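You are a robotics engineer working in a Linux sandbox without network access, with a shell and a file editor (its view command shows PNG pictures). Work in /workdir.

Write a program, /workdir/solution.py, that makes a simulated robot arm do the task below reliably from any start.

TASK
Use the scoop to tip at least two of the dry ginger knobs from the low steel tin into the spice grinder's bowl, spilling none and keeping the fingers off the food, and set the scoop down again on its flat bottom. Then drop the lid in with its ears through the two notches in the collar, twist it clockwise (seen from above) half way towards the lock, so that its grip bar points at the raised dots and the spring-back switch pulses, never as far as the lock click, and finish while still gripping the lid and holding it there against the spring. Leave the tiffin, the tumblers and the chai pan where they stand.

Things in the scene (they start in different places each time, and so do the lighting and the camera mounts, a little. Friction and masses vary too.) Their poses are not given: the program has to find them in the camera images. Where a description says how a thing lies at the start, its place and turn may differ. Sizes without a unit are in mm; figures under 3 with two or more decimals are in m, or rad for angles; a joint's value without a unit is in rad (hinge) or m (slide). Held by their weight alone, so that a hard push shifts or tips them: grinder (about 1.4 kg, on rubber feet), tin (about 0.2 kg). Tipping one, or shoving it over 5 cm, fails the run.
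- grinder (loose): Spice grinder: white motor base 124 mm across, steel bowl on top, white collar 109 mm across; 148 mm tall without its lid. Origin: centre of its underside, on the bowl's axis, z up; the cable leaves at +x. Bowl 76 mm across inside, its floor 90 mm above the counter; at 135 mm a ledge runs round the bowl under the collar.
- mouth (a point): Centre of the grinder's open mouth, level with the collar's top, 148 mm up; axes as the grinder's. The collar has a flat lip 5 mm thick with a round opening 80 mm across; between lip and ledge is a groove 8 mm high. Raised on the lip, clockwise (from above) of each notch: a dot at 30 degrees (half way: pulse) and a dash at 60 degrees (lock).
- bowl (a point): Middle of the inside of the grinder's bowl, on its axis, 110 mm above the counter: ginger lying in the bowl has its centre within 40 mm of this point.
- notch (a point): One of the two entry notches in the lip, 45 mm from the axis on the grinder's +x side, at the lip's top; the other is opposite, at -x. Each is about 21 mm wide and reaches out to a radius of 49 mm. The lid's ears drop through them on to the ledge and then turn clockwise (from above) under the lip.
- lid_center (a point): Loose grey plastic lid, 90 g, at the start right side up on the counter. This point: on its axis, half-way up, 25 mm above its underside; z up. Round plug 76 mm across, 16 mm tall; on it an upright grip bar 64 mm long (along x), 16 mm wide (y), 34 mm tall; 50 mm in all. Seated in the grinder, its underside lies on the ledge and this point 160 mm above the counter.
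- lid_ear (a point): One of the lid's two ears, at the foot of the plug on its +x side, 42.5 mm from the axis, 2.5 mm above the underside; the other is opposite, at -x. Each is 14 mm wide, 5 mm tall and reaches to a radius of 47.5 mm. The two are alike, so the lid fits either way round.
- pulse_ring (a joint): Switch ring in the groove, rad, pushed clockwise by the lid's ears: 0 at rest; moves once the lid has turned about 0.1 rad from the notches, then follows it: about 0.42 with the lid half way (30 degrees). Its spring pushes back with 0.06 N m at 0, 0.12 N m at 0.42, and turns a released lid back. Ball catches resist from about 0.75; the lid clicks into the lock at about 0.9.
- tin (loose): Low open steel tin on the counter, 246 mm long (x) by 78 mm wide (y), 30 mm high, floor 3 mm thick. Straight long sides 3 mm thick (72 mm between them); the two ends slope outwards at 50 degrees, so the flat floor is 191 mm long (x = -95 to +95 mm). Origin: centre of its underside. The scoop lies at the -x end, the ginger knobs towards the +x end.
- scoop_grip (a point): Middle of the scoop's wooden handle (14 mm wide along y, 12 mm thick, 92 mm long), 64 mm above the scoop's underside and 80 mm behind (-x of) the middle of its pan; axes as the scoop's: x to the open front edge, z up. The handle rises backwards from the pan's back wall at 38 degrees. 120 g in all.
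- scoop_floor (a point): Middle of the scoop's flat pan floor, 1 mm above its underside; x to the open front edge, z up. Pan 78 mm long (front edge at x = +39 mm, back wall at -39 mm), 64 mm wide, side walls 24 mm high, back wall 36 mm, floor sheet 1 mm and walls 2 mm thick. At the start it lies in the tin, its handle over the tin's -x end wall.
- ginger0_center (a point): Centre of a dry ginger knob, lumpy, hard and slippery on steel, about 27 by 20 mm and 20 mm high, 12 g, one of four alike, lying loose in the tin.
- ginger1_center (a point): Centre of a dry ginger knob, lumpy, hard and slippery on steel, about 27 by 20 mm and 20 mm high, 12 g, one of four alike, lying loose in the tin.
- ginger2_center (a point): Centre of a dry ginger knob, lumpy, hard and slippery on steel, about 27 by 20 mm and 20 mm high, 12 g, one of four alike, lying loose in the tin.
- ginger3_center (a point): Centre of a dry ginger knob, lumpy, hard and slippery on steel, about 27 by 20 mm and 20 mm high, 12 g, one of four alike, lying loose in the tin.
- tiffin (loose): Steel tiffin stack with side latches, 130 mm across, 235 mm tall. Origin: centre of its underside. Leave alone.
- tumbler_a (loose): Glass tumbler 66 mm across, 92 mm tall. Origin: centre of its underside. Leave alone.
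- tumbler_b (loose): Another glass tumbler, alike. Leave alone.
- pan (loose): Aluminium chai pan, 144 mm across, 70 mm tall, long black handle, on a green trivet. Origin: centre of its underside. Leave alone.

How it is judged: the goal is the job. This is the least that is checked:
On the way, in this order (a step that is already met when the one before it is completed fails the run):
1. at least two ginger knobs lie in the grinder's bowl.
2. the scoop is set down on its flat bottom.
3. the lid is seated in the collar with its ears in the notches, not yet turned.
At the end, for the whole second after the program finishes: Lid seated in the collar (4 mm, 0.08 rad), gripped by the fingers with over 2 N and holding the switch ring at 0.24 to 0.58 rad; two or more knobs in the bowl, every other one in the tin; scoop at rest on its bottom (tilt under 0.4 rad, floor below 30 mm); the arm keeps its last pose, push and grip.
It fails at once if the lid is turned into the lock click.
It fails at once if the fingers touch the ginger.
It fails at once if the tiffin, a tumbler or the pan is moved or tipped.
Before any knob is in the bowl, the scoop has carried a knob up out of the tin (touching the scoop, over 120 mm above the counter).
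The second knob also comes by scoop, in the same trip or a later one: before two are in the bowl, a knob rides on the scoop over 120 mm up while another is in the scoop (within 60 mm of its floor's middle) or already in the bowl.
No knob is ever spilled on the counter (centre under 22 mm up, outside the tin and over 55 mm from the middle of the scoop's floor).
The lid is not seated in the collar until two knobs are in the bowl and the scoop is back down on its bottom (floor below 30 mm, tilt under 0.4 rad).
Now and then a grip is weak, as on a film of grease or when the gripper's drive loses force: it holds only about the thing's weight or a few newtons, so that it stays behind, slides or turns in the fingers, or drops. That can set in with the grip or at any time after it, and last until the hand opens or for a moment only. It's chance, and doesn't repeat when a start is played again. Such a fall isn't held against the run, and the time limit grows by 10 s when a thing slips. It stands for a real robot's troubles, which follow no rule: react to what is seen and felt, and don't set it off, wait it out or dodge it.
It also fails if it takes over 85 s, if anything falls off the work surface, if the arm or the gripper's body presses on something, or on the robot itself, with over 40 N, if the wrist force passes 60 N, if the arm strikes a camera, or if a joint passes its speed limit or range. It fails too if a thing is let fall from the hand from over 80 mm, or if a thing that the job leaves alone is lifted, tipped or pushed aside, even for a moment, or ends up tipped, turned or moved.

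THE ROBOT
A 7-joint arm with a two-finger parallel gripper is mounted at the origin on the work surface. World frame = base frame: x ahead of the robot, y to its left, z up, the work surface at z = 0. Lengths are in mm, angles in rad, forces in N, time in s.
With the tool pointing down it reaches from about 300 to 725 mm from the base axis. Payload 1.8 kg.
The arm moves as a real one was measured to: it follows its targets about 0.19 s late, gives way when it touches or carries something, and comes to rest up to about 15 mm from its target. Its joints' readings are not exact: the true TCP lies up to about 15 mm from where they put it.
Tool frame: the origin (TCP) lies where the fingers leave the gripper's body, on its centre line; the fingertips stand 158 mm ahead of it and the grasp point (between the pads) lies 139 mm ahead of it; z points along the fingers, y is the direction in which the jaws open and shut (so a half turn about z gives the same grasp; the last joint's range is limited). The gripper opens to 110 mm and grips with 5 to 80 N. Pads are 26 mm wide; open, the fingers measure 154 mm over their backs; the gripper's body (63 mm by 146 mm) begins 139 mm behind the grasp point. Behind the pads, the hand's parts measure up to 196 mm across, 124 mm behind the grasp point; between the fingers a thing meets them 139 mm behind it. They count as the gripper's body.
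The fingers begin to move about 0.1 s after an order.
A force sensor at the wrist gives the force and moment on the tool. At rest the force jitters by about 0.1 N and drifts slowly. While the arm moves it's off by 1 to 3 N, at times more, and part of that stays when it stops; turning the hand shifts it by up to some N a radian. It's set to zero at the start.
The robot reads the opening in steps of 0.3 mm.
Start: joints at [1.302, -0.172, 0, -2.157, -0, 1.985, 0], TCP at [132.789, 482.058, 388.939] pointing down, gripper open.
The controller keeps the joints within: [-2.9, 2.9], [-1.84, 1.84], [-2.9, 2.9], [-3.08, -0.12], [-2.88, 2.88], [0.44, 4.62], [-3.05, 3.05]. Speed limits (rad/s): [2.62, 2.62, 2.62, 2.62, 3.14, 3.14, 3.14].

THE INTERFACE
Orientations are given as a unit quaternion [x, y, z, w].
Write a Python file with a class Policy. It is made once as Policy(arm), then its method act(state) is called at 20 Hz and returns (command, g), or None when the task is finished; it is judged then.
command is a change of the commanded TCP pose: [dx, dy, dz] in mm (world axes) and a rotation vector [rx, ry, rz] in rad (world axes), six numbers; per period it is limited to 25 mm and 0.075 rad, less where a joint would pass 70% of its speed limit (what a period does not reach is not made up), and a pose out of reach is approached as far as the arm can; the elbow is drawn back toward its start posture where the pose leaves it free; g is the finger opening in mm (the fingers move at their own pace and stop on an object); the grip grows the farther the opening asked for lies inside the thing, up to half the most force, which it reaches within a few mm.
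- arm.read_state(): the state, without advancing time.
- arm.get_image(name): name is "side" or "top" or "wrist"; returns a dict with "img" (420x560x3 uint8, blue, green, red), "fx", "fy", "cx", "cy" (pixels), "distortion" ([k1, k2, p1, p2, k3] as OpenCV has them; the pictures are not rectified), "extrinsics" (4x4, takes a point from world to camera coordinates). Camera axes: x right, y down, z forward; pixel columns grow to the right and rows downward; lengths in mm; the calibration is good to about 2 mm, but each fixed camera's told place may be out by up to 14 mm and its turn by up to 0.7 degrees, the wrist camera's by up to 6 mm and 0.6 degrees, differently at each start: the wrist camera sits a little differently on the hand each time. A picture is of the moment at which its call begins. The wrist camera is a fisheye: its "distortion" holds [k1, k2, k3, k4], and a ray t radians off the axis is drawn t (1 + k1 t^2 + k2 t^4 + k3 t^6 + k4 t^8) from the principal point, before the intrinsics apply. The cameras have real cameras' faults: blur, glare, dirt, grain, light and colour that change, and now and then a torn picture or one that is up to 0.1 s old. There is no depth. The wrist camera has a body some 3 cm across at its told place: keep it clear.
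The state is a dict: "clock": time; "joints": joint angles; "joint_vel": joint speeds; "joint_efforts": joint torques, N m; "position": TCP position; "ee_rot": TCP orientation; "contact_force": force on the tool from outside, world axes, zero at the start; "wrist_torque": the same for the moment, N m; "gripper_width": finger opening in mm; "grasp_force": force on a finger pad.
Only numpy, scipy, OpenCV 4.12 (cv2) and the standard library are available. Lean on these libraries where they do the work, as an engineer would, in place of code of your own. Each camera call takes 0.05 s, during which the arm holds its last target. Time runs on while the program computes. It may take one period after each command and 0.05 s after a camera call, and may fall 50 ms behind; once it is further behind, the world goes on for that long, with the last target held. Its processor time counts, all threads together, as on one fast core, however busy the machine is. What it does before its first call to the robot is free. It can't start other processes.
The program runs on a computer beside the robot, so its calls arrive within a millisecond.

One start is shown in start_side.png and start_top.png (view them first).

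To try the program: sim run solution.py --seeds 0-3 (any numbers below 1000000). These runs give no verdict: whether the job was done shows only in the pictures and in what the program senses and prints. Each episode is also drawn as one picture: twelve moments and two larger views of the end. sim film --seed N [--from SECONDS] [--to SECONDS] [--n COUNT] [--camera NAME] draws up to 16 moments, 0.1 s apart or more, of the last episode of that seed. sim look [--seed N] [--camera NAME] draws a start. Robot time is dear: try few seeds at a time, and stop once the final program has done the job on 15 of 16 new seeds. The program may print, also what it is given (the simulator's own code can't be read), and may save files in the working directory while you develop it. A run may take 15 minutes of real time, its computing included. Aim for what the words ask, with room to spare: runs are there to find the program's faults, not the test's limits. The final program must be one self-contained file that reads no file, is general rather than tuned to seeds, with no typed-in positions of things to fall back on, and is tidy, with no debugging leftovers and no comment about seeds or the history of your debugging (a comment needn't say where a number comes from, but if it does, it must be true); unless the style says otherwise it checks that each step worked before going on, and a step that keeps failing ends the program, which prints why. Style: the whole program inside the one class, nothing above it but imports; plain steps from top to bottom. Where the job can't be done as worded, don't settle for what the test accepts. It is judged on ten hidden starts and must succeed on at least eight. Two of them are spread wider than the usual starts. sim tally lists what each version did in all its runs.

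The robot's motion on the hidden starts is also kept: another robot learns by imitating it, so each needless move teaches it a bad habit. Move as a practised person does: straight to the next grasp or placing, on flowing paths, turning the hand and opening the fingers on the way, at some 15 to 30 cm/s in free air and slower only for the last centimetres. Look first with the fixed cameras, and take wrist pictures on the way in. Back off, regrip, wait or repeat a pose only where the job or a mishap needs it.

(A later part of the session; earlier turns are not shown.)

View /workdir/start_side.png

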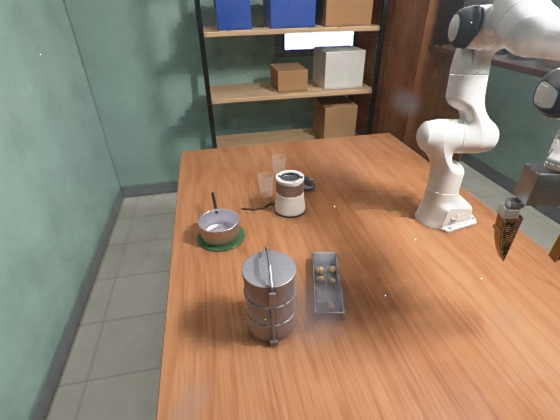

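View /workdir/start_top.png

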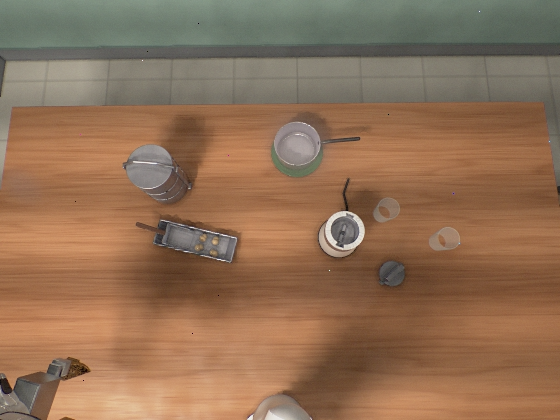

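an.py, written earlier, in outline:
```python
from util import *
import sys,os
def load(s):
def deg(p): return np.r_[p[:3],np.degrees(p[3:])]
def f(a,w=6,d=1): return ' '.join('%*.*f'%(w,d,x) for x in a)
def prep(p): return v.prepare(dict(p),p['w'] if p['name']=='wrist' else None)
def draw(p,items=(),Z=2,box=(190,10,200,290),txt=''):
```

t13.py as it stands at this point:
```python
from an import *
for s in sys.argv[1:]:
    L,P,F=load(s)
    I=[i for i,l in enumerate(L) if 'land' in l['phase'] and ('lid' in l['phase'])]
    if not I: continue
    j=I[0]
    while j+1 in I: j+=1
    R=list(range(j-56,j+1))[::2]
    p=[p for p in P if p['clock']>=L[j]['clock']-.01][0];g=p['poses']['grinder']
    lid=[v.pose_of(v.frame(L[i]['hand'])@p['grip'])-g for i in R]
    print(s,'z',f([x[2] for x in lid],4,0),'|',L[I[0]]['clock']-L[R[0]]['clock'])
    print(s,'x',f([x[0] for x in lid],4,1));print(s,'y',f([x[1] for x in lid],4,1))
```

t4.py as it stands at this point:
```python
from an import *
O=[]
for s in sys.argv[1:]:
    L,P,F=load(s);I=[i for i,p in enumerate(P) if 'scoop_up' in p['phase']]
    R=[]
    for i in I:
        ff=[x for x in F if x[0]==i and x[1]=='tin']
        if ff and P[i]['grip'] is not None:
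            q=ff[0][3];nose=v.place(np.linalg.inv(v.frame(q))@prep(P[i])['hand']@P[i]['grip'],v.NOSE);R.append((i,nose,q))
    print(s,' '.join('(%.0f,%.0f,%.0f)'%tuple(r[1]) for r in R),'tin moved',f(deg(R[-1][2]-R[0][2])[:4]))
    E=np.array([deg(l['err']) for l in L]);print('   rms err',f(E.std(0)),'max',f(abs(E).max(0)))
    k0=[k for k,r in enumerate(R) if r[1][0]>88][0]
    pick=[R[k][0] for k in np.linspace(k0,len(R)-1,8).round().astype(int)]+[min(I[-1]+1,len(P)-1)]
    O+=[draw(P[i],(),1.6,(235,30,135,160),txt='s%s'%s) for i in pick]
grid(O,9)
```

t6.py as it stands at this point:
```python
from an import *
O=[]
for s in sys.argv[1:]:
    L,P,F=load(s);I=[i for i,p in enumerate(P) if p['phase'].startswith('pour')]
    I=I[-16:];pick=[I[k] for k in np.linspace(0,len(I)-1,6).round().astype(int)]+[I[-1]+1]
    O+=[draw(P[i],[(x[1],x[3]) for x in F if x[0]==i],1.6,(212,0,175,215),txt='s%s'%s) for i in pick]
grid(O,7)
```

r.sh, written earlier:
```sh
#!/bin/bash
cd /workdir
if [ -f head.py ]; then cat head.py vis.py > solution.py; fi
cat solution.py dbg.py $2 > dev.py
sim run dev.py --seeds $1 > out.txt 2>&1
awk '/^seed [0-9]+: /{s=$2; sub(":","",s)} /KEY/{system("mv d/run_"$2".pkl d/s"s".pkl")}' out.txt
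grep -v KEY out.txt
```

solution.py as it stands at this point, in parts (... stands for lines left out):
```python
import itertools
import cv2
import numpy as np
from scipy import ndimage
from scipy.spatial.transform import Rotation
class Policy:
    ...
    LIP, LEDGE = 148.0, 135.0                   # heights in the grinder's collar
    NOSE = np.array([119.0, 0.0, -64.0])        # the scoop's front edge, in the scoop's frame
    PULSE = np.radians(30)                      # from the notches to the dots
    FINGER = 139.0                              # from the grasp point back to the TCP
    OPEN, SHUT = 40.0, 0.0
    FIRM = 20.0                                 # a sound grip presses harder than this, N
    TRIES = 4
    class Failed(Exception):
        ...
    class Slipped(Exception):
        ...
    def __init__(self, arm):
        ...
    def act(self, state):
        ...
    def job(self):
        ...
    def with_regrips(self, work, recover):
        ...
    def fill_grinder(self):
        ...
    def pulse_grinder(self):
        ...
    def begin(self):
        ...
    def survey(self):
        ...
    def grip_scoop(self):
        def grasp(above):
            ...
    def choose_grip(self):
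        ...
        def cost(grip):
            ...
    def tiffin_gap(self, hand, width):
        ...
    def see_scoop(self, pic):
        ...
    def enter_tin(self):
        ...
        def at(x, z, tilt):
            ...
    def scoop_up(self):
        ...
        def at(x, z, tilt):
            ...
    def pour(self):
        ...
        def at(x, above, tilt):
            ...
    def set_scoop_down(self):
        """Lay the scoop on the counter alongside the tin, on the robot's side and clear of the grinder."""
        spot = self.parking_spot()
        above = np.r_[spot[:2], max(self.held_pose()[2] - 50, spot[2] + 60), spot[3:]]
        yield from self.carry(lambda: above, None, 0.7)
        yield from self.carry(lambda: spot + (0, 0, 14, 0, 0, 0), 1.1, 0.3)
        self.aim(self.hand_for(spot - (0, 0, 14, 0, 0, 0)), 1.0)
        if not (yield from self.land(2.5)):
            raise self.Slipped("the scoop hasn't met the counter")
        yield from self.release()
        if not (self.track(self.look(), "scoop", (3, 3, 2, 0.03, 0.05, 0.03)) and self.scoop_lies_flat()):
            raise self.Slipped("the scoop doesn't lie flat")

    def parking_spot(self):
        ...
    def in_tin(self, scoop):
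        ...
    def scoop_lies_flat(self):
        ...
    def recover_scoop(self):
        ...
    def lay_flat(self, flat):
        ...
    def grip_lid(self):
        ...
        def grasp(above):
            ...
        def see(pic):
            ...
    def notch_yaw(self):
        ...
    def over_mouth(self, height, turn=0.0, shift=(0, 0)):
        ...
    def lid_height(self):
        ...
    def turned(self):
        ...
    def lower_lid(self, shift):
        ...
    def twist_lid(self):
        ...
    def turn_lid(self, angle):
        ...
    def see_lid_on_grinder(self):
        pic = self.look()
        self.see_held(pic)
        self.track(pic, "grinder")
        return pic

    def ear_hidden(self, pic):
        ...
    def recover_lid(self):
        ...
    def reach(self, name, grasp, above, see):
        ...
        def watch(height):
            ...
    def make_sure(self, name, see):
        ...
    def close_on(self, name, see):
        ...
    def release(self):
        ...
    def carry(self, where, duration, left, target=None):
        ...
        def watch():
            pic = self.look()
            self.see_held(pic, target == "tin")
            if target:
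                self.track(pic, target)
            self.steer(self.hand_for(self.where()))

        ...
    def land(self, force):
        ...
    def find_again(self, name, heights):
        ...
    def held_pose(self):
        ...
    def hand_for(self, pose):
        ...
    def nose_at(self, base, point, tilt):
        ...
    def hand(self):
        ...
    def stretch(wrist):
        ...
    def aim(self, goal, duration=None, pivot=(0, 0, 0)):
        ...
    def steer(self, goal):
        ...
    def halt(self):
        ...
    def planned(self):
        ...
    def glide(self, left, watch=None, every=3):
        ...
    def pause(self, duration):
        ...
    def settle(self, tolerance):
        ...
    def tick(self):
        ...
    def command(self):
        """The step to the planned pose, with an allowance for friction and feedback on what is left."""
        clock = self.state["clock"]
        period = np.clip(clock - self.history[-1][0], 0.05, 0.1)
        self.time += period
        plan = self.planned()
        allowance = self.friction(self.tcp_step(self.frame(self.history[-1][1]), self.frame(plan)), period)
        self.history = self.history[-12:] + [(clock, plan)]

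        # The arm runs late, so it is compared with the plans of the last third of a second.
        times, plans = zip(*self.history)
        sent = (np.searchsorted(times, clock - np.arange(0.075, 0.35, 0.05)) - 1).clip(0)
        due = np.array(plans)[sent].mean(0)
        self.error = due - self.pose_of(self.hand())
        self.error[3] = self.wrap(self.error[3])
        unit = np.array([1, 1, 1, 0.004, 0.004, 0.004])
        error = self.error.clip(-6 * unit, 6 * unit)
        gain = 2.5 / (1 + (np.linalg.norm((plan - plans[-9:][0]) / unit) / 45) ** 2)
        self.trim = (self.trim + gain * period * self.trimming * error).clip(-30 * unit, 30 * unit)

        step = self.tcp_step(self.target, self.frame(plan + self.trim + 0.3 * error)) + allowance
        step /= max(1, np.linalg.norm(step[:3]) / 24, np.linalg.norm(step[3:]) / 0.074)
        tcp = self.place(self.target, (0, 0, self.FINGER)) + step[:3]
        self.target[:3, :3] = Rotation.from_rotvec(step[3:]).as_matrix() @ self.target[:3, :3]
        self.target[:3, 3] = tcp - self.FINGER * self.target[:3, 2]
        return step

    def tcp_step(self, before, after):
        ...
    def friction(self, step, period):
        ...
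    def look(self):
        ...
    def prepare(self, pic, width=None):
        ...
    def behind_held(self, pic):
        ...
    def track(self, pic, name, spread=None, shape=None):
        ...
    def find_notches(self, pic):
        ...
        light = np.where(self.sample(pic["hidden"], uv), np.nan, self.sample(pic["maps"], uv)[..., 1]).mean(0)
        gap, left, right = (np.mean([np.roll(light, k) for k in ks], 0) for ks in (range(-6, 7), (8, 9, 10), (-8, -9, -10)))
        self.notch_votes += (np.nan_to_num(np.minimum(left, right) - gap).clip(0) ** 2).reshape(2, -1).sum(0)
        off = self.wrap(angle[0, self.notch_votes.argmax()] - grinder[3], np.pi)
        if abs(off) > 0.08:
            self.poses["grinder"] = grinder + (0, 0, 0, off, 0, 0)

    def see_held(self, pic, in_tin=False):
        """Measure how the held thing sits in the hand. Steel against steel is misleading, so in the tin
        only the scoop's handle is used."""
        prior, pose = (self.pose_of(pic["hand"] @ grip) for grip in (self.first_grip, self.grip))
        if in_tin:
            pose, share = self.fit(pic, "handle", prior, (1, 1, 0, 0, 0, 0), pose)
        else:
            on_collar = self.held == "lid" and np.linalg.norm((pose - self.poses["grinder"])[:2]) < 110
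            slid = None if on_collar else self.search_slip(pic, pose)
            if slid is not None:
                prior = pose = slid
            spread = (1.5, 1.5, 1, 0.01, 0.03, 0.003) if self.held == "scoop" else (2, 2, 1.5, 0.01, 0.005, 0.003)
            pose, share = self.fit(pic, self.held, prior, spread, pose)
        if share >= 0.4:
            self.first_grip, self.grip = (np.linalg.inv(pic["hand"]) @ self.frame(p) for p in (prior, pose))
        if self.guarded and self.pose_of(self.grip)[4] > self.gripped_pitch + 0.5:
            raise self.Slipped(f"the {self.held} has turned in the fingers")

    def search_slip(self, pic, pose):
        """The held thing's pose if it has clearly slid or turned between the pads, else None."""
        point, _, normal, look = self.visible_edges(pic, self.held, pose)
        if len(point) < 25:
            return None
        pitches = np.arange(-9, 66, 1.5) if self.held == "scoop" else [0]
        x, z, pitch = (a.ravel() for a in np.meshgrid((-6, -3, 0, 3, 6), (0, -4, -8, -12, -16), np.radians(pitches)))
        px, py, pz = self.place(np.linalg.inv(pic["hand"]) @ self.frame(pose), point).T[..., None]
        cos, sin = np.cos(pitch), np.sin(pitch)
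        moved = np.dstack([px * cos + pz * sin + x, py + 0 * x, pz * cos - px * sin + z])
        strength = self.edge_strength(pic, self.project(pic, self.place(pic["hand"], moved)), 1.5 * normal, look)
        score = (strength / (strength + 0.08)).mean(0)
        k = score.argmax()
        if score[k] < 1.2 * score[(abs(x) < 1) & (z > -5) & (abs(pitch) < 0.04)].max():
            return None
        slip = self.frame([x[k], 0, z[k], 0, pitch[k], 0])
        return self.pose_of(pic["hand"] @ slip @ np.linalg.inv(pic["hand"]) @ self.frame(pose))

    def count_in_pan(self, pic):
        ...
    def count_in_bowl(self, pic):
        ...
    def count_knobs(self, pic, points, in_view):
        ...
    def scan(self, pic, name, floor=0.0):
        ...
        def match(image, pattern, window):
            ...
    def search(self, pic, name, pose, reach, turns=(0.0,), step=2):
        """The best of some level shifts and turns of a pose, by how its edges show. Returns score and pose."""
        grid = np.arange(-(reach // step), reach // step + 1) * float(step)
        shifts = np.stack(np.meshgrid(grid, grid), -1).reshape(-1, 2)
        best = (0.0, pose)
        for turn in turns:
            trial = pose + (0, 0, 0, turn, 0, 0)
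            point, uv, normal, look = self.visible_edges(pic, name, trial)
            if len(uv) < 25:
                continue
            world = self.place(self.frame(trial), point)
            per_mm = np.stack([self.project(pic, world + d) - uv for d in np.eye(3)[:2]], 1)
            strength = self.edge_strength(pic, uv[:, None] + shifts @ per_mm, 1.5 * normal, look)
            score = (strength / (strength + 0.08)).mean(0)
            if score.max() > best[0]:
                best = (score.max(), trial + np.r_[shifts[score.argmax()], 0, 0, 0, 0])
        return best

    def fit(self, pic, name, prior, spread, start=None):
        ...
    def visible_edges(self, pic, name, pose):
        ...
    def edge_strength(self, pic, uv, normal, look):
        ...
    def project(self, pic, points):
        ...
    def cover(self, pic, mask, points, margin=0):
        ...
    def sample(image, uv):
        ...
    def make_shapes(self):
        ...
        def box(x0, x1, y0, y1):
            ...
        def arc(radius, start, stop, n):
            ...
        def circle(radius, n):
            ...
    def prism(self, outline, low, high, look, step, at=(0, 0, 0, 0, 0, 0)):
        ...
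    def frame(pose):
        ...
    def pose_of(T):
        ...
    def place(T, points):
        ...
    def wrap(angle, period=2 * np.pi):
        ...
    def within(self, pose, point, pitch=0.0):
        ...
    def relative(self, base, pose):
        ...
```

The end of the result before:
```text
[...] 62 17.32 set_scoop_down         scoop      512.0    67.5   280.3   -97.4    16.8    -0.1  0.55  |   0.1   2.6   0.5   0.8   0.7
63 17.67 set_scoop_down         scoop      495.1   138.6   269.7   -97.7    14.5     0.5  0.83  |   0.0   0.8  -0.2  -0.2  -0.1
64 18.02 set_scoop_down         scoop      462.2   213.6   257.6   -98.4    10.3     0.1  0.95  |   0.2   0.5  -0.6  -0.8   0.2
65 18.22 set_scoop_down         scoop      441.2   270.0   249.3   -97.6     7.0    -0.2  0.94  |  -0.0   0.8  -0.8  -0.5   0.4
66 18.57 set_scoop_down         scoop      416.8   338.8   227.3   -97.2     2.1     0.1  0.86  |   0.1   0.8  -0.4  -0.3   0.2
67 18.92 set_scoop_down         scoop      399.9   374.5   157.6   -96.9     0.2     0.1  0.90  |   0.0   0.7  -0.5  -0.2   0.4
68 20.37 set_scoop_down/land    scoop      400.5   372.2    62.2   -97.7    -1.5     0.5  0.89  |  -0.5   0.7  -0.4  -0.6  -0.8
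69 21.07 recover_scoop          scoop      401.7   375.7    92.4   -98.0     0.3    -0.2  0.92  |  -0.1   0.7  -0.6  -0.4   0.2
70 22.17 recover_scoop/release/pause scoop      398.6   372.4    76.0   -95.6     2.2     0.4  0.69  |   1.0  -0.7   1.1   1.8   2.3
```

```bash
cd /workdir && cat > t17.py <<'E'
from an import *
L,P,F=load(sys.argv[1])
for i,p in enumerate(P[:-1]):
    if p['held']=='scoop' and i%int(sys.argv[2])==0: print(i,'%.2f'%p['clock'],p['phase'][:16].ljust(16),f(deg(v.pose_of(P[i+1]['grip']))),'tin',f(deg(p['poses']['tin'])),p['w'])
E
python3 t17.py 15 2; python3 an.py pics 15 5 21 20
```

View /workdir/m.png

```text
10 5.52 grip_scoop/close    0.7    6.2    1.6    0.0    9.9    0.2 tin  506.5  329.7   12.3  264.3    0.3    0.1 11.696
12 5.82 scoop_up            0.7    6.5    1.6    0.0    9.9    0.2 tin  508.6  330.5   11.0  262.8    0.4    0.1 12.239999999999998
18 8.27 scoop_up           -0.2    6.6    0.4   -0.1   10.3   -0.3 tin  508.6  329.2   11.3  262.6    0.7    0.1 10.336
20 8.67 scoop_up           -0.1    6.5    0.4   -0.1   10.3   -0.3 tin  508.7  329.1   11.2  262.6    0.8    0.1 10.336
22 9.07 scoop_up           -0.2    6.6    0.4   -0.1   10.3   -0.3 tin  508.7  329.0   11.4  262.8    0.8    0.1 10.336
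24 9.47 scoop_up           -0.1    6.6    0.4   -0.1   10.3   -0.3 tin  508.7  329.1   11.1  262.6    0.8    0.1 10.336
26 9.87 scoop_up           -0.1    6.6    0.4   -0.1   10.3   -0.3 tin  508.8  328.0   12.1  262.5    0.8    0.1 10.336
28 10.27 scoop_up           -1.0    6.7    0.5   -0.1   10.3   -0.3 tin  508.5  328.2   12.0  262.7    0.8    0.1 10.607999999999999
30 10.67 scoop_up           -0.6    6.7    0.5   -0.1   10.3   -0.3 tin  508.4  326.8   11.4  262.4    0.8    0.1 10.607999999999999
32 11.07 scoop_up           -0.0    6.6    0.3   -0.1   10.3   -0.3 tin  508.7  327.1   11.4  262.4    0.8    0.2 10.336
34 11.27 scoop_up           -0.1    6.6    0.4   -0.1   10.3   -0.3 tin  508.8  327.9   11.4  262.4    0.8    0.2 10.336
36 11.67 scoop_up           -1.0    6.6    0.7   -0.1   10.3   -0.3 tin  508.7  327.3   11.3  262.4    0.8    0.2 10.607999999999999
38 12.22 pour               -3.2    6.7    2.2   -0.3    5.0   -0.5 tin  509.2  328.0   11.1  262.5    0.8    0.2 10.607999999999999
40 12.82 pour               -4.0    7.0  -13.6   -1.0    9.6   -1.0 tin  509.2  328.0   11.1  262.5    0.8    0.2 10.607999999999999
42 13.52 pour               -4.3    6.9  -13.6   -0.8    9.0   -0.9 tin  509.2  328.0   11.1  262.5    0.8    0.2 10.607999999999999
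44 13.92 pour               -3.8    6.9  -13.4   -1.0   10.0   -1.0 tin  509.2  328.0   11.1  262.5    0.8    0.2 10.607999999999999
46 14.22 pour               -3.7    6.8  -13.3   -1.0   10.3   -1.0 tin  509.2  328.0   11.1  262.5    0.8    0.2 10.607999999999999
48 14.52 pour               -3.6    6.9  -13.4   -1.1   10.7   -1.0 tin  509.2  328.0   11.1  262.5    0.8    0.2 10.607999999999999
50 14.92 pour               -3.6    6.9  -12.9   -1.1   10.2   -1.0 tin  509.2  328.0   11.1  262.5    0.8    0.2 10.607999999999999
52 15.32 pour               -3.5    7.0  -13.2   -1.3   10.5   -0.9 tin  509.2  328.0   11.1  262.5    0.8    0.2 10.607999999999999
54 15.72 pour               -5.2    6.7  -13.6   -0.1   10.0   -1.0 tin  509.2  328.0   11.1  262.5    0.8    0.2 10.607999999999999
56 16.12 pour               -5.6    7.6  -13.4   -0.5   11.0   -1.0 tin  509.2  328.0   11.1  262.5    0.8    0.2 10.607999999999999
58 16.47 pour               -5.8    8.1  -13.0   -0.7   11.2   -0.9 tin  509.2  328.0   11.1  262.5    0.8    0.2 10.607999999999999
60 16.87 pour               -5.9    7.9  -13.4   -0.7   11.4   -0.9 tin  509.2  328.0   11.1  262.5    0.8    0.2 10.607999999999999
62 17.32 set_scoop_down     -5.9    6.8  -13.3   -0.1   11.1   -0.9 tin  509.2  328.0   11.1  262.5    0.8    0.2 10.607999999999999
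64 18.02 set_scoop_down     -7.1    6.9  -13.5   -0.9   14.3   -0.9 tin  509.2  328.0   11.1  262.5    0.8    0.2 10.607999999999999
66 18.57 set_scoop_down     -7.4    6.8  -13.1   -0.4   14.3   -0.9 tin  509.2  328.0   11.1  262.5    0.8    0.2 10.607999999999999
68 20.37 set_scoop_down/l   -7.2    6.3  -13.2   -0.7   13.3   -1.1 tin  509.2  328.0   11.1  262.5    0.8    0.2 10.607999999999999
```

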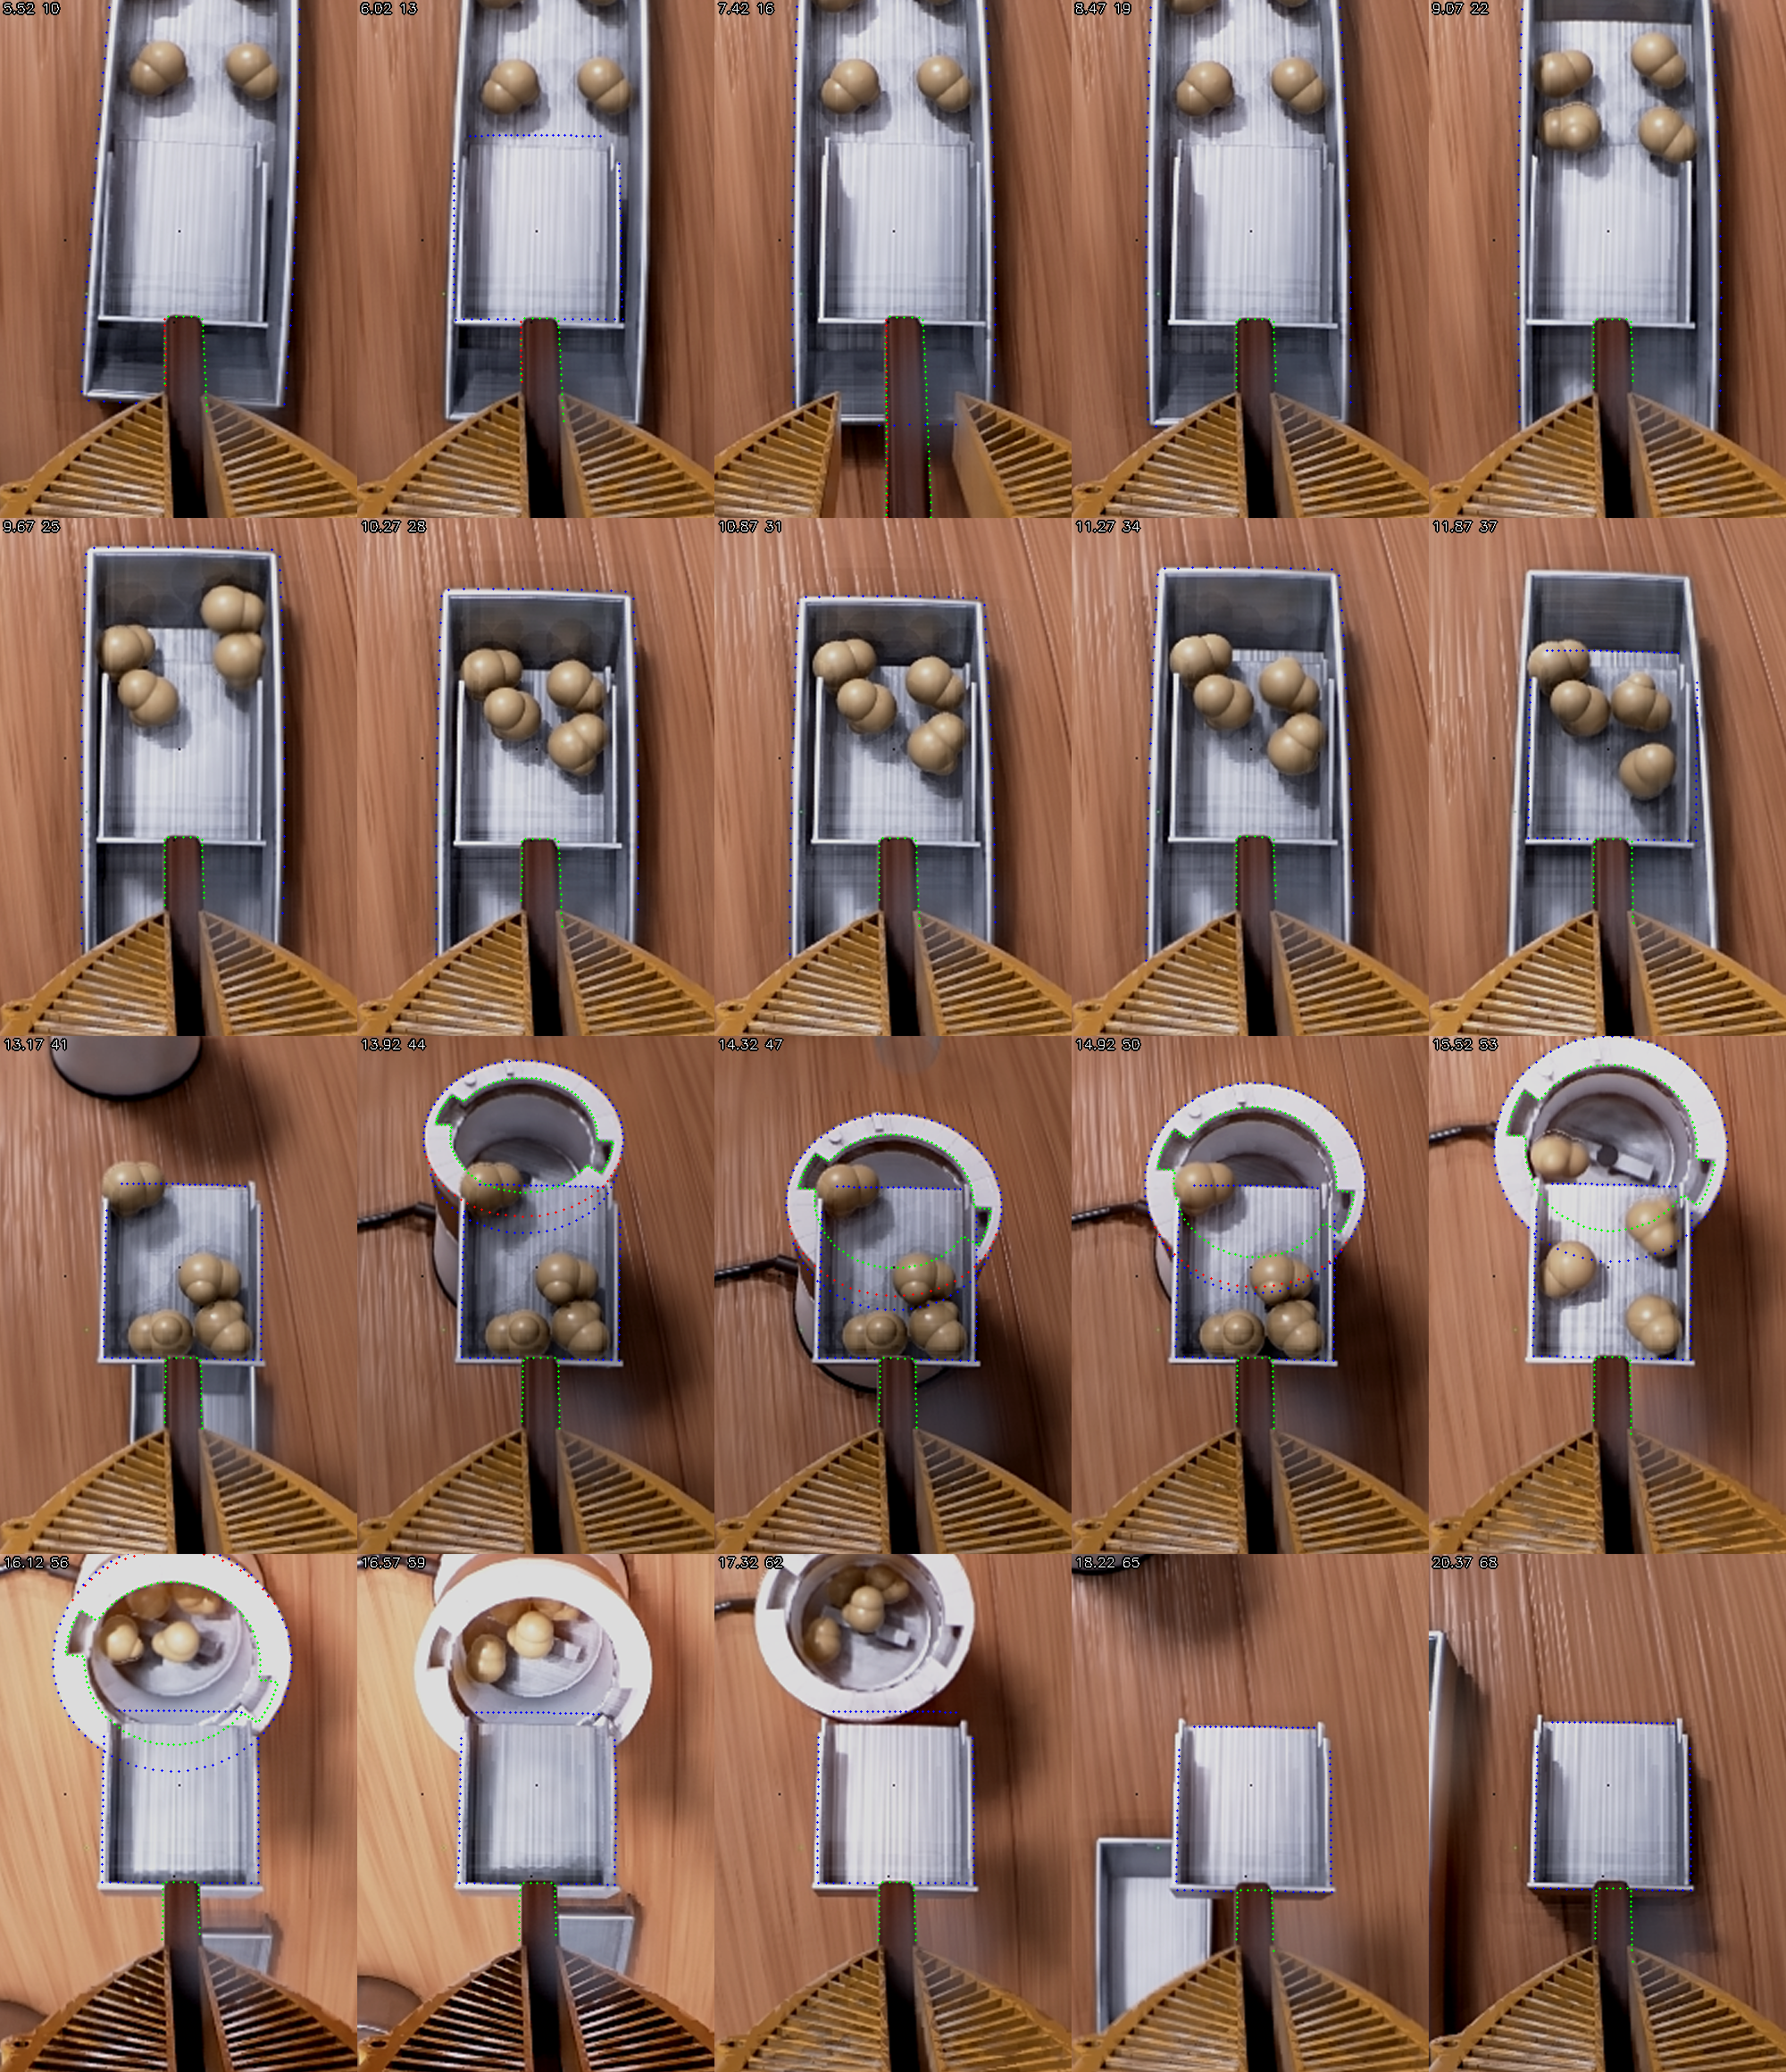

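```bash
cd /workdir && cat > e6.py <<'E'
exec(open('ed.py').read())
rep('self.see_held(pic, target == "tin")','self.see_held(pic)')
rep('def see_held(self, pic, in_tin=False):','def see_held(self, pic):')
rep('''        if in_tin:
            pose, share''','''        x, y, z = self.relative(self.poses["tin"], self.within(pose, self.NOSE))[:3]
        if self.held == "scoop" and self.guarded and abs(x) < 130 and abs(y) < 40 and z < 110:
            pose, share''')
rep('''        pitches = np.arange(-9, 66, 1.5) if self.held == "scoop" else [0]
        x, z, pitch = (a.ravel() for a in np.meshgrid((-6, -3, 0, 3, 6), (0, -4, -8, -12, -16), np.radians(pitches)))
''','''        drops, pitches = ((0, -4), np.arange(-9, 66, 1.5)) if self.held == "scoop" else (range(0, -20, -4), (0,))
        x, z, pitch = (a.ravel() for a in np.meshgrid((-6, -3, 0, 3, 6), drops, np.radians(pitches)))
''')
rep('''        score = (strength / (strength + 0.08)).mean(0)
        k = score.argmax()''','''        score = (strength / (strength + 0.08)).mean(0) * (1 + 0.01 * z)
        k = score.argmax()''')
rep('self.aim(self.hand_for(spot - (0, 0, 14, 0, 0, 0)), 1.0)','self.aim(self.hand_for(spot - (0, 0, 22, 0, 0, 0)), 1.3)')
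between('        self.error = due - self','        step = self.tcp_step(self.target','''        before, self.error = self.error, due - self.pose_of(self.hand())
        self.error[3] = self.wrap(self.error[3])
        unit = np.array([1, 1, 1, 0.004, 0.004, 0.004])
        error = self.error.clip(-6 * unit, 6 * unit)

        # The trim learns little during fast moves, or from an error that is dying away by itself.
        gain = 2.5 / (1 + (np.linalg.norm((plan - plans[-9:][0]) / unit) / 45) ** 2)
        gain *= np.where(abs(self.error) < (1 - 0.8 * period) * abs(before), 0.2, 1) * self.trimming
        self.trim = (self.trim + gain * period * error).clip(-30 * unit, 30 * unit)

''')
save()
E
python3 e6.py; ./r.sh 13,16-18; python3 t13.py 13 16 17 18
```

```text
seed 13: ran (28.26 s, 0.41 s of it while the program computed)
  peaks (forces smoothed over 0.04 s; joint_speed as a share of its limit): {'wrist_N': 7.55, 'joint_speed': 0.32}
  printed:
    Done: 3 knobs in the bowl, lid held at 29 degrees.
seed 16: ran (28.57 s, 0.37 s of it while the program computed)
  peaks (forces smoothed over 0.04 s; joint_speed as a share of its limit): {'wrist_N': 9.8, 'joint_speed': 0.39}
  printed:
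    Done: 3 knobs in the bowl, lid held at 29 degrees.
seed 17: ran (31.71 s, 0.36 s of it while the program computed)
  peaks (forces smoothed over 0.04 s; joint_speed as a share of its limit): {'wrist_N': 8.04, 'joint_speed': 0.52}
  printed:
    Done: 4 knobs in the bowl, lid held at 29 degrees.
seed 18: ran (28.03 s, 0.38 s of it while the program computed)
  peaks (forces smoothed over 0.04 s; joint_speed as a share of its limit): {'wrist_N': 6.51, 'joint_speed': 0.38}
  printed:
    Done: 4 knobs in the bowl, lid held at 29 degrees.
seed 13 drawn, picture: /workdir/pics/film_53_13.png
seed 16 drawn, picture: /workdir/pics/film_53_16.png
seed 17 drawn, picture: /workdir/pics/film_53_17.png
seed 18 drawn, picture: /workdir/pics/film_53_18.png
4 run
13 z   -2    1   13   44   66  104  125  142  163  172  173  172  171  170  167  165  164  163  160  157  155  151  148  146  145  143  139  133  133 | 2.3500000000000014
13 x -53.0 -53.6 -54.4 -52.9 -53.1 -53.4 -52.6 -51.6 -44.7 -36.8 -30.7 -20.5 -12.0 -6.8 -3.1 -3.5 -3.3 -1.5 -1.0 -1.0 -0.6 -0.5 -0.4 -0.2  0.0  0.1 -0.4 -0.9 -0.5
13 y -144.6 -144.6 -144.7 -145.9 -146.3 -146.2 -145.3 -138.9 -118.1 -94.7 -77.7 -44.5 -14.5 -1.8  4.2  3.9  3.8  3.3  0.9 -1.6 -3.2 -3.5 -3.1 -2.5 -2.1 -1.2 -1.1 -1.1 -1.0
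16 z  172  176  174  172  172  172  173  174  174  173  173  172  172  172  171  170  168  165  164  160  157  153  149  145  142  139  136  133  131 | 2.349999999999998
16 x -2.9 -3.3 -4.1 -3.8 -3.4 -2.8 -2.1 -2.4 -2.5 -2.0 -2.0 -1.9 -1.4 -0.1  0.6  0.6 -0.4 -1.6 -2.3 -2.1 -1.5 -1.0 -0.9 -0.9 -0.9 -0.8 -0.7 -0.6 -0.6
16 y -305.7 -293.7 -276.0 -243.9 -224.7 -202.8 -164.1 -141.4 -117.9 -80.3 -61.3 -38.2 -25.8 -8.0  1.7  3.3  1.6 -0.9 -1.7 -1.0 -0.1  0.3  0.2 -0.2 -0.4 -0.5 -0.4 -0.3 -0.2
17 z  121  139  156  174  178  178  175  175  175  176  176  175  174  174  174  173  173  171  167  162  158  155  151  148  144  141  138  135  132 | 2.4499999999999993
17 x -178.3 -177.7 -173.6 -160.9 -152.0 -140.3 -122.3 -111.5 -98.6 -77.1 -54.8 -41.0 -23.7 -9.4 -2.5  1.3  1.0  0.8  0.5 -0.1 -0.6 -0.5 -0.4 -0.4 -0.5 -0.4 -0.3 -0.2 -0.6
17 y -281.1 -278.8 -271.3 -253.2 -240.0 -222.2 -190.8 -171.9 -148.2 -111.8 -83.1 -66.0 -39.3 -17.2 -6.7 -0.5 -0.8 -1.0 -0.7 -0.6 -0.5 -0.4 -0.5 -0.7 -0.7 -0.5 -0.3 -0.1 -0.1
18 z   82  119  139  155  172  179  180  177  175  175  175  175  176  176  175  171  169  168  166  162  159  155  151  147  144  141  138  135  134 | 2.4499999999999993
18 x -78.9 -78.9 -78.6 -78.3 -72.5 -67.5 -61.5 -51.5 -45.1 -37.9 -26.3 -19.4 -15.4 -6.9 -2.9 -1.5 -0.9 -0.2  0.3  0.1 -0.3 -0.2 -0.3 -0.3 -0.3 -0.2 -0.2 -0.2 -0.0
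18 y -277.9 -277.8 -277.3 -271.8 -253.3 -239.4 -221.2 -182.8 -159.3 -135.4 -95.5 -62.8 -43.8 -19.4 -8.1  0.2  0.8  0.7  0.7  0.6  0.4 -0.0 -0.4 -0.6 -0.7 -0.5 -0.3 -0.3 -0.2
```

```bash
cd /workdir && python3 t4.py 13 16 17 18 | cut -c1-200; cp m.png m4.png; python3 t6.py 13 16 17 18 | cut -c1-200
```

View /workdir/m4.png

View /workdir/m.png

```text
13 (-6,3,3) (-6,3,3) (4,3,3) (24,2,3) (42,2,3) (56,1,3) (72,0,3) (88,1,3) (96,1,3) (96,1,3) (102,-2,6) (100,-4,11) (100,-4,13) (99,-3,13) (90,-0,14) (80,1,15) (81,1,16) (77,-1,22) tin moved    0.3   -
   rms err    1.5    3.1    3.9    0.3    0.3    0.3 max    4.7   16.6   12.3    1.6    1.3    0.9
16 (-13,5,3) (-13,5,3) (-5,5,3) (14,3,3) (34,3,3) (49,1,3) (65,1,3) (83,1,3) (93,1,3) (89,1,4) (92,-2,6) (96,-1,12) (101,-2,13) (102,-2,14) (93,-2,15) (82,-1,14) (82,-1,16) (80,-2,23) tin moved    1.1
   rms err    1.8    2.8    3.6    0.4    0.3    0.3 max    6.5   15.1   14.8    1.9    2.0    1.1
17 (-10,5,3) (-10,6,3) (-3,6,4) (16,2,4) (34,-0,3) (46,-0,3) (62,-0,3) (80,-0,4) (87,-0,4) (87,-0,4) (99,-0,6) (103,-0,10) (102,-1,11) (94,-1,12) (89,-1,14) (81,-2,14) (80,-2,13) (76,1,7) (73,3,3) (73
   rms err    1.9    3.2    3.7    0.2    0.3    0.3 max    7.1   14.3   12.6    1.2    1.9    1.3
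18 (-12,-1,3) (-12,-1,3) (-6,-0,3) (14,2,3) (33,2,3) (50,2,3) (65,1,4) (83,2,4) (95,2,4) (96,2,5) (98,1,6) (99,0,10) (99,0,12) (100,-2,14) (93,-2,15) (81,-1,15) (80,-1,16) (79,-0,23) tin moved    0.7 
   rms err    2.0    2.8    3.7    0.3    0.3    0.3 max    7.1   13.2   13.2    0.9    1.7    1.1
```

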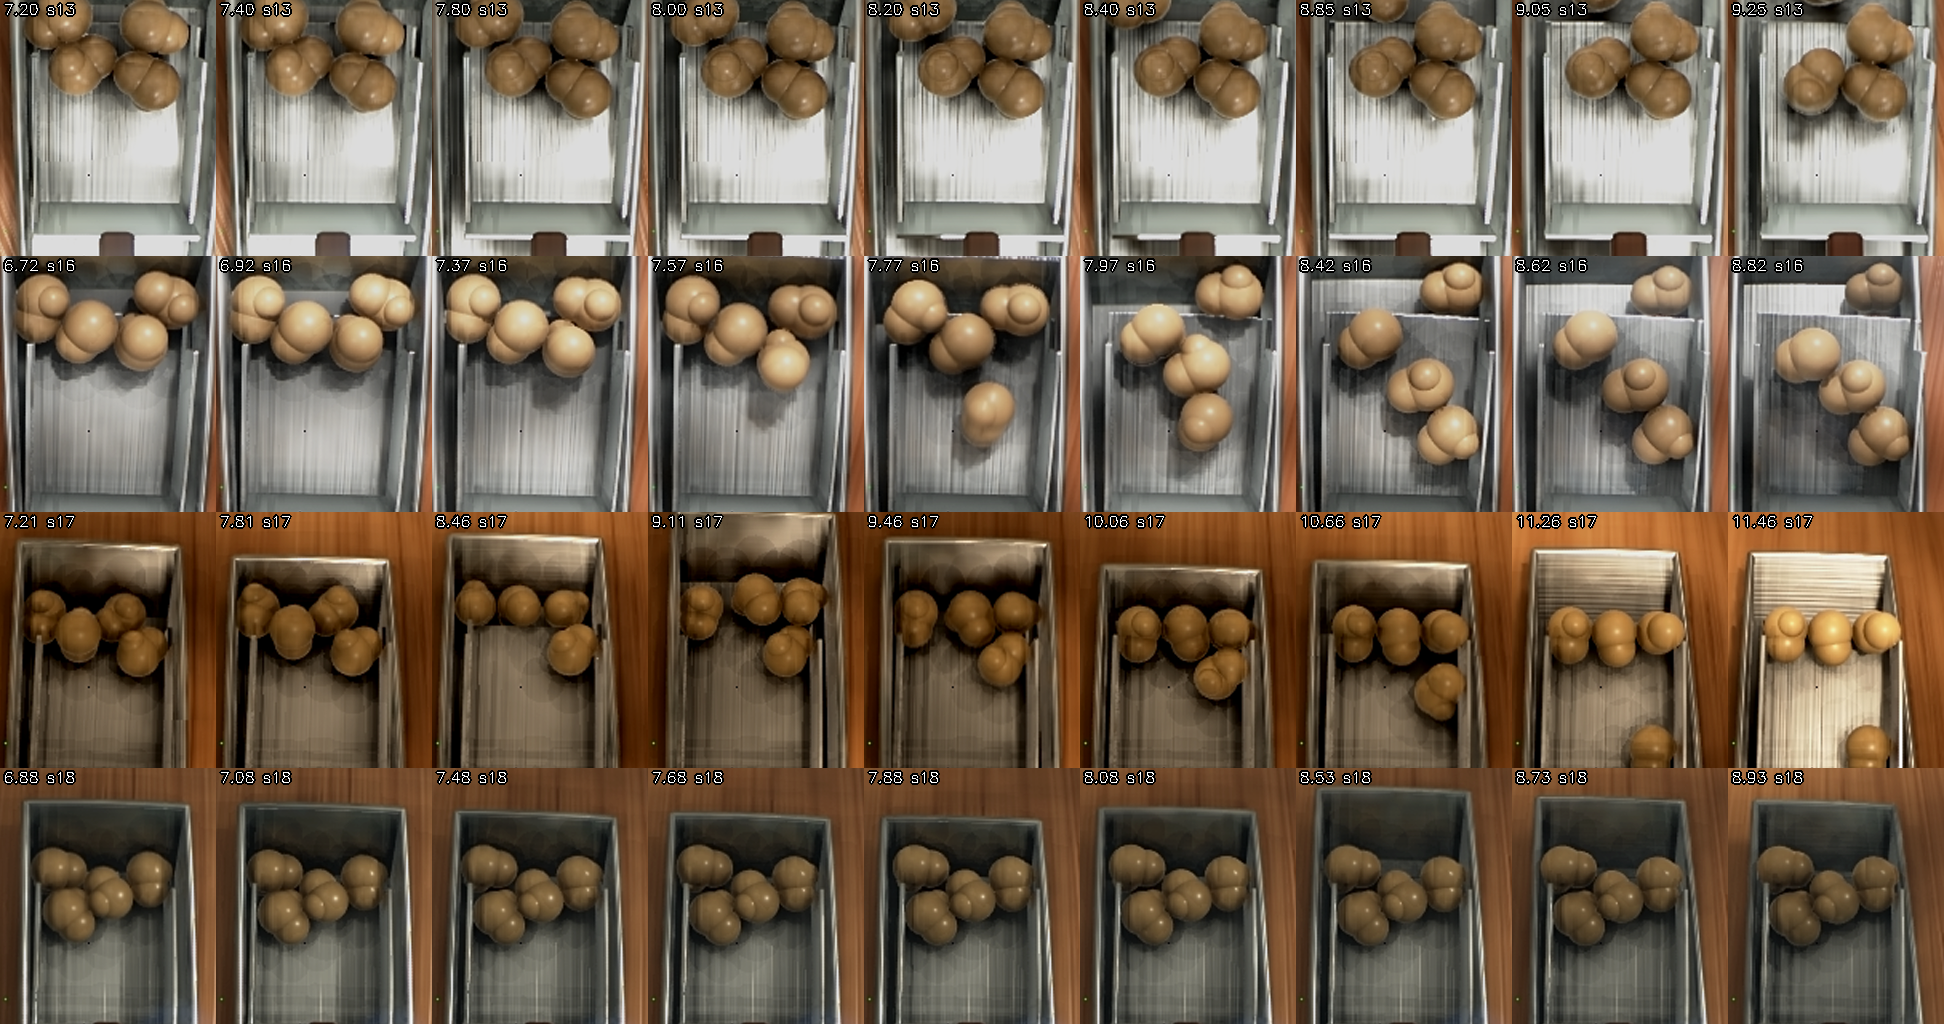

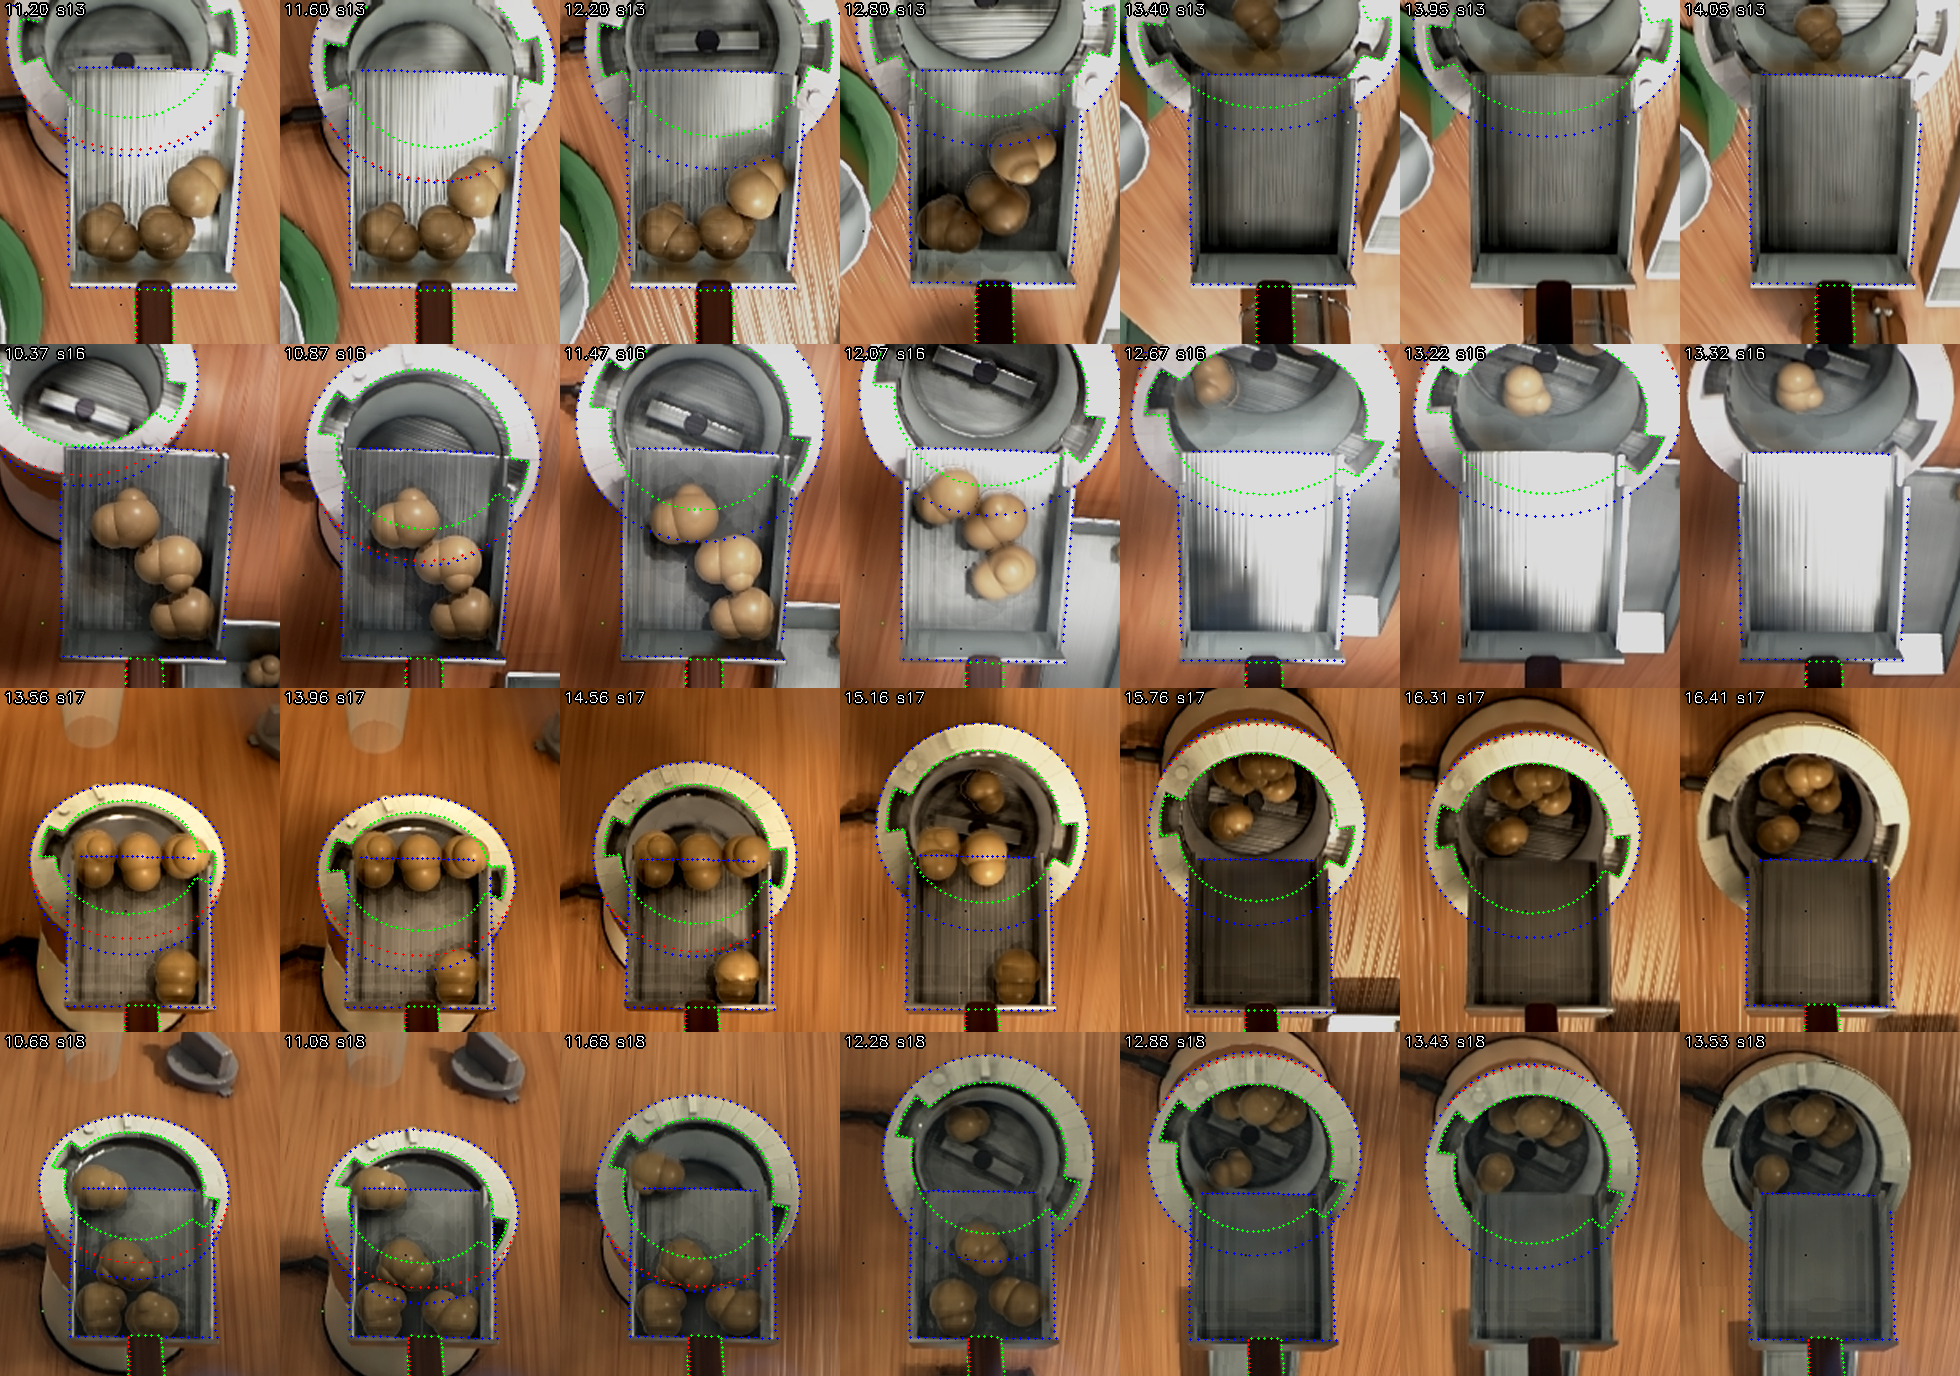

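```bash
cd /workdir && cat > t18.py <<'E'
from an import *
for s in sys.argv[1:]:
    L,F,_=pickle.load(open(f'd/s{s}/log.pkl','rb'));on=False;ev=None;t0=0
    for l in L:
        c=l['cmd']
        if c is None or c[1]>1: 
            if ev: print(s,ev,'until open %.1f'%l['clock'],'minF %.1f'%mn);ev=None
            on=False;continue
        if l['grasp_force']>30:
            if not on: t0=l['clock']
            on=True
            if ev: print(s,ev,'until %.2f'%l['clock'],'minF %.1f'%mn);ev=None
        elif on:
            if not ev: ev='%.2f (+%.1f) %s'%(l['clock'],l['clock']-t0,l['phase']);mn=99
            mn=min(mn,l['grasp_force'])
E
python3 t18.py $(seq 0 18); cat x_scoop.py; sim tally | tail -30
```

```text
1 7.34 (+1.2) scoop_up/stroke/glide until 7.59 minF 7.2
3 6.40 (+0.4) scoop_up/stroke/glide until 6.90 minF 15.0
8 6.38 (+1.2) scoop_up until 6.78 minF 9.6
8 9.48 (+0.7) scoop_up until open 10.6 minF 7.5
15 5.72 (+0.2) scoop_up until open 6.8 minF 16.9

    def job(self):
        self.begin(); self.survey()
        yield from self.grip_scoop()
        n=yield from self.scoop_up()
        print('load',n)
        yield from self.pause(0.2)
        self.look()
version 1, grab.py: 1 runs, on seeds 0; peak wrist force 0 N, highest fall 0 mm, largest shift of a thing to be left alone 0 mm
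version 2, grab.py: 11 runs, on seeds 1-11; peak wrist force 0 N, highest fall 0 mm, largest shift of a thing to be left alone 0 mm
version 3, ex1.py: 1 runs, on seeds 0; peak wrist force 1 N, highest fall 0 mm, largest shift of a thing to be left alone 0 mm
version 4, dev.py: 1 runs, on seeds 1; peak wrist force 12 N, highest fall 47 mm, largest shift of a thing to be left alone 0 mm
version 5, dev.py: 3 runs, on seeds 1-3; peak wrist force 10 N, highest fall 50 mm, largest shift of a thing to be left alone 0 mm
version 6, dev.py: 4 runs, on seeds 1-4; peak wrist force 8 N, highest fall 8 mm, largest shift of a thing to be left alone 0 mm
version 7, dev.py: 4 runs, on seeds 4-7; peak wrist force 8 N, highest fall 64 mm, largest shift of a thing to be left alone 0 mm
version 8, dev.py: 8 runs, on seeds 4-11; peak wrist force 6 N, highest fall 6 mm, largest shift of a thing to be left alone 0 mm
version 9, dev.py: 8 runs, on seeds 0,8-14; peak wrist force 44 N, highest fall 66 mm, largest shift of a thing to be left alone 15 mm
version 10, dev.py: 4 runs, on seeds 0,9,12-13; peak wrist force 9 N, highest fall 72 mm, largest shift of a thing to be left alone 0 mm
version 11, dev.py: 4 runs, on seeds 9,12-13,15; peak wrist force 7 N, highest fall 67 mm, largest shift of a thing to be left alone 0 mm
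version 12, dev.py: 4 runs, on seeds 13,16-18; peak wrist force 10 N, highest fall 77 mm, largest shift of a thing to be left alone 0 mm
The program as it stands hasn't run.
```

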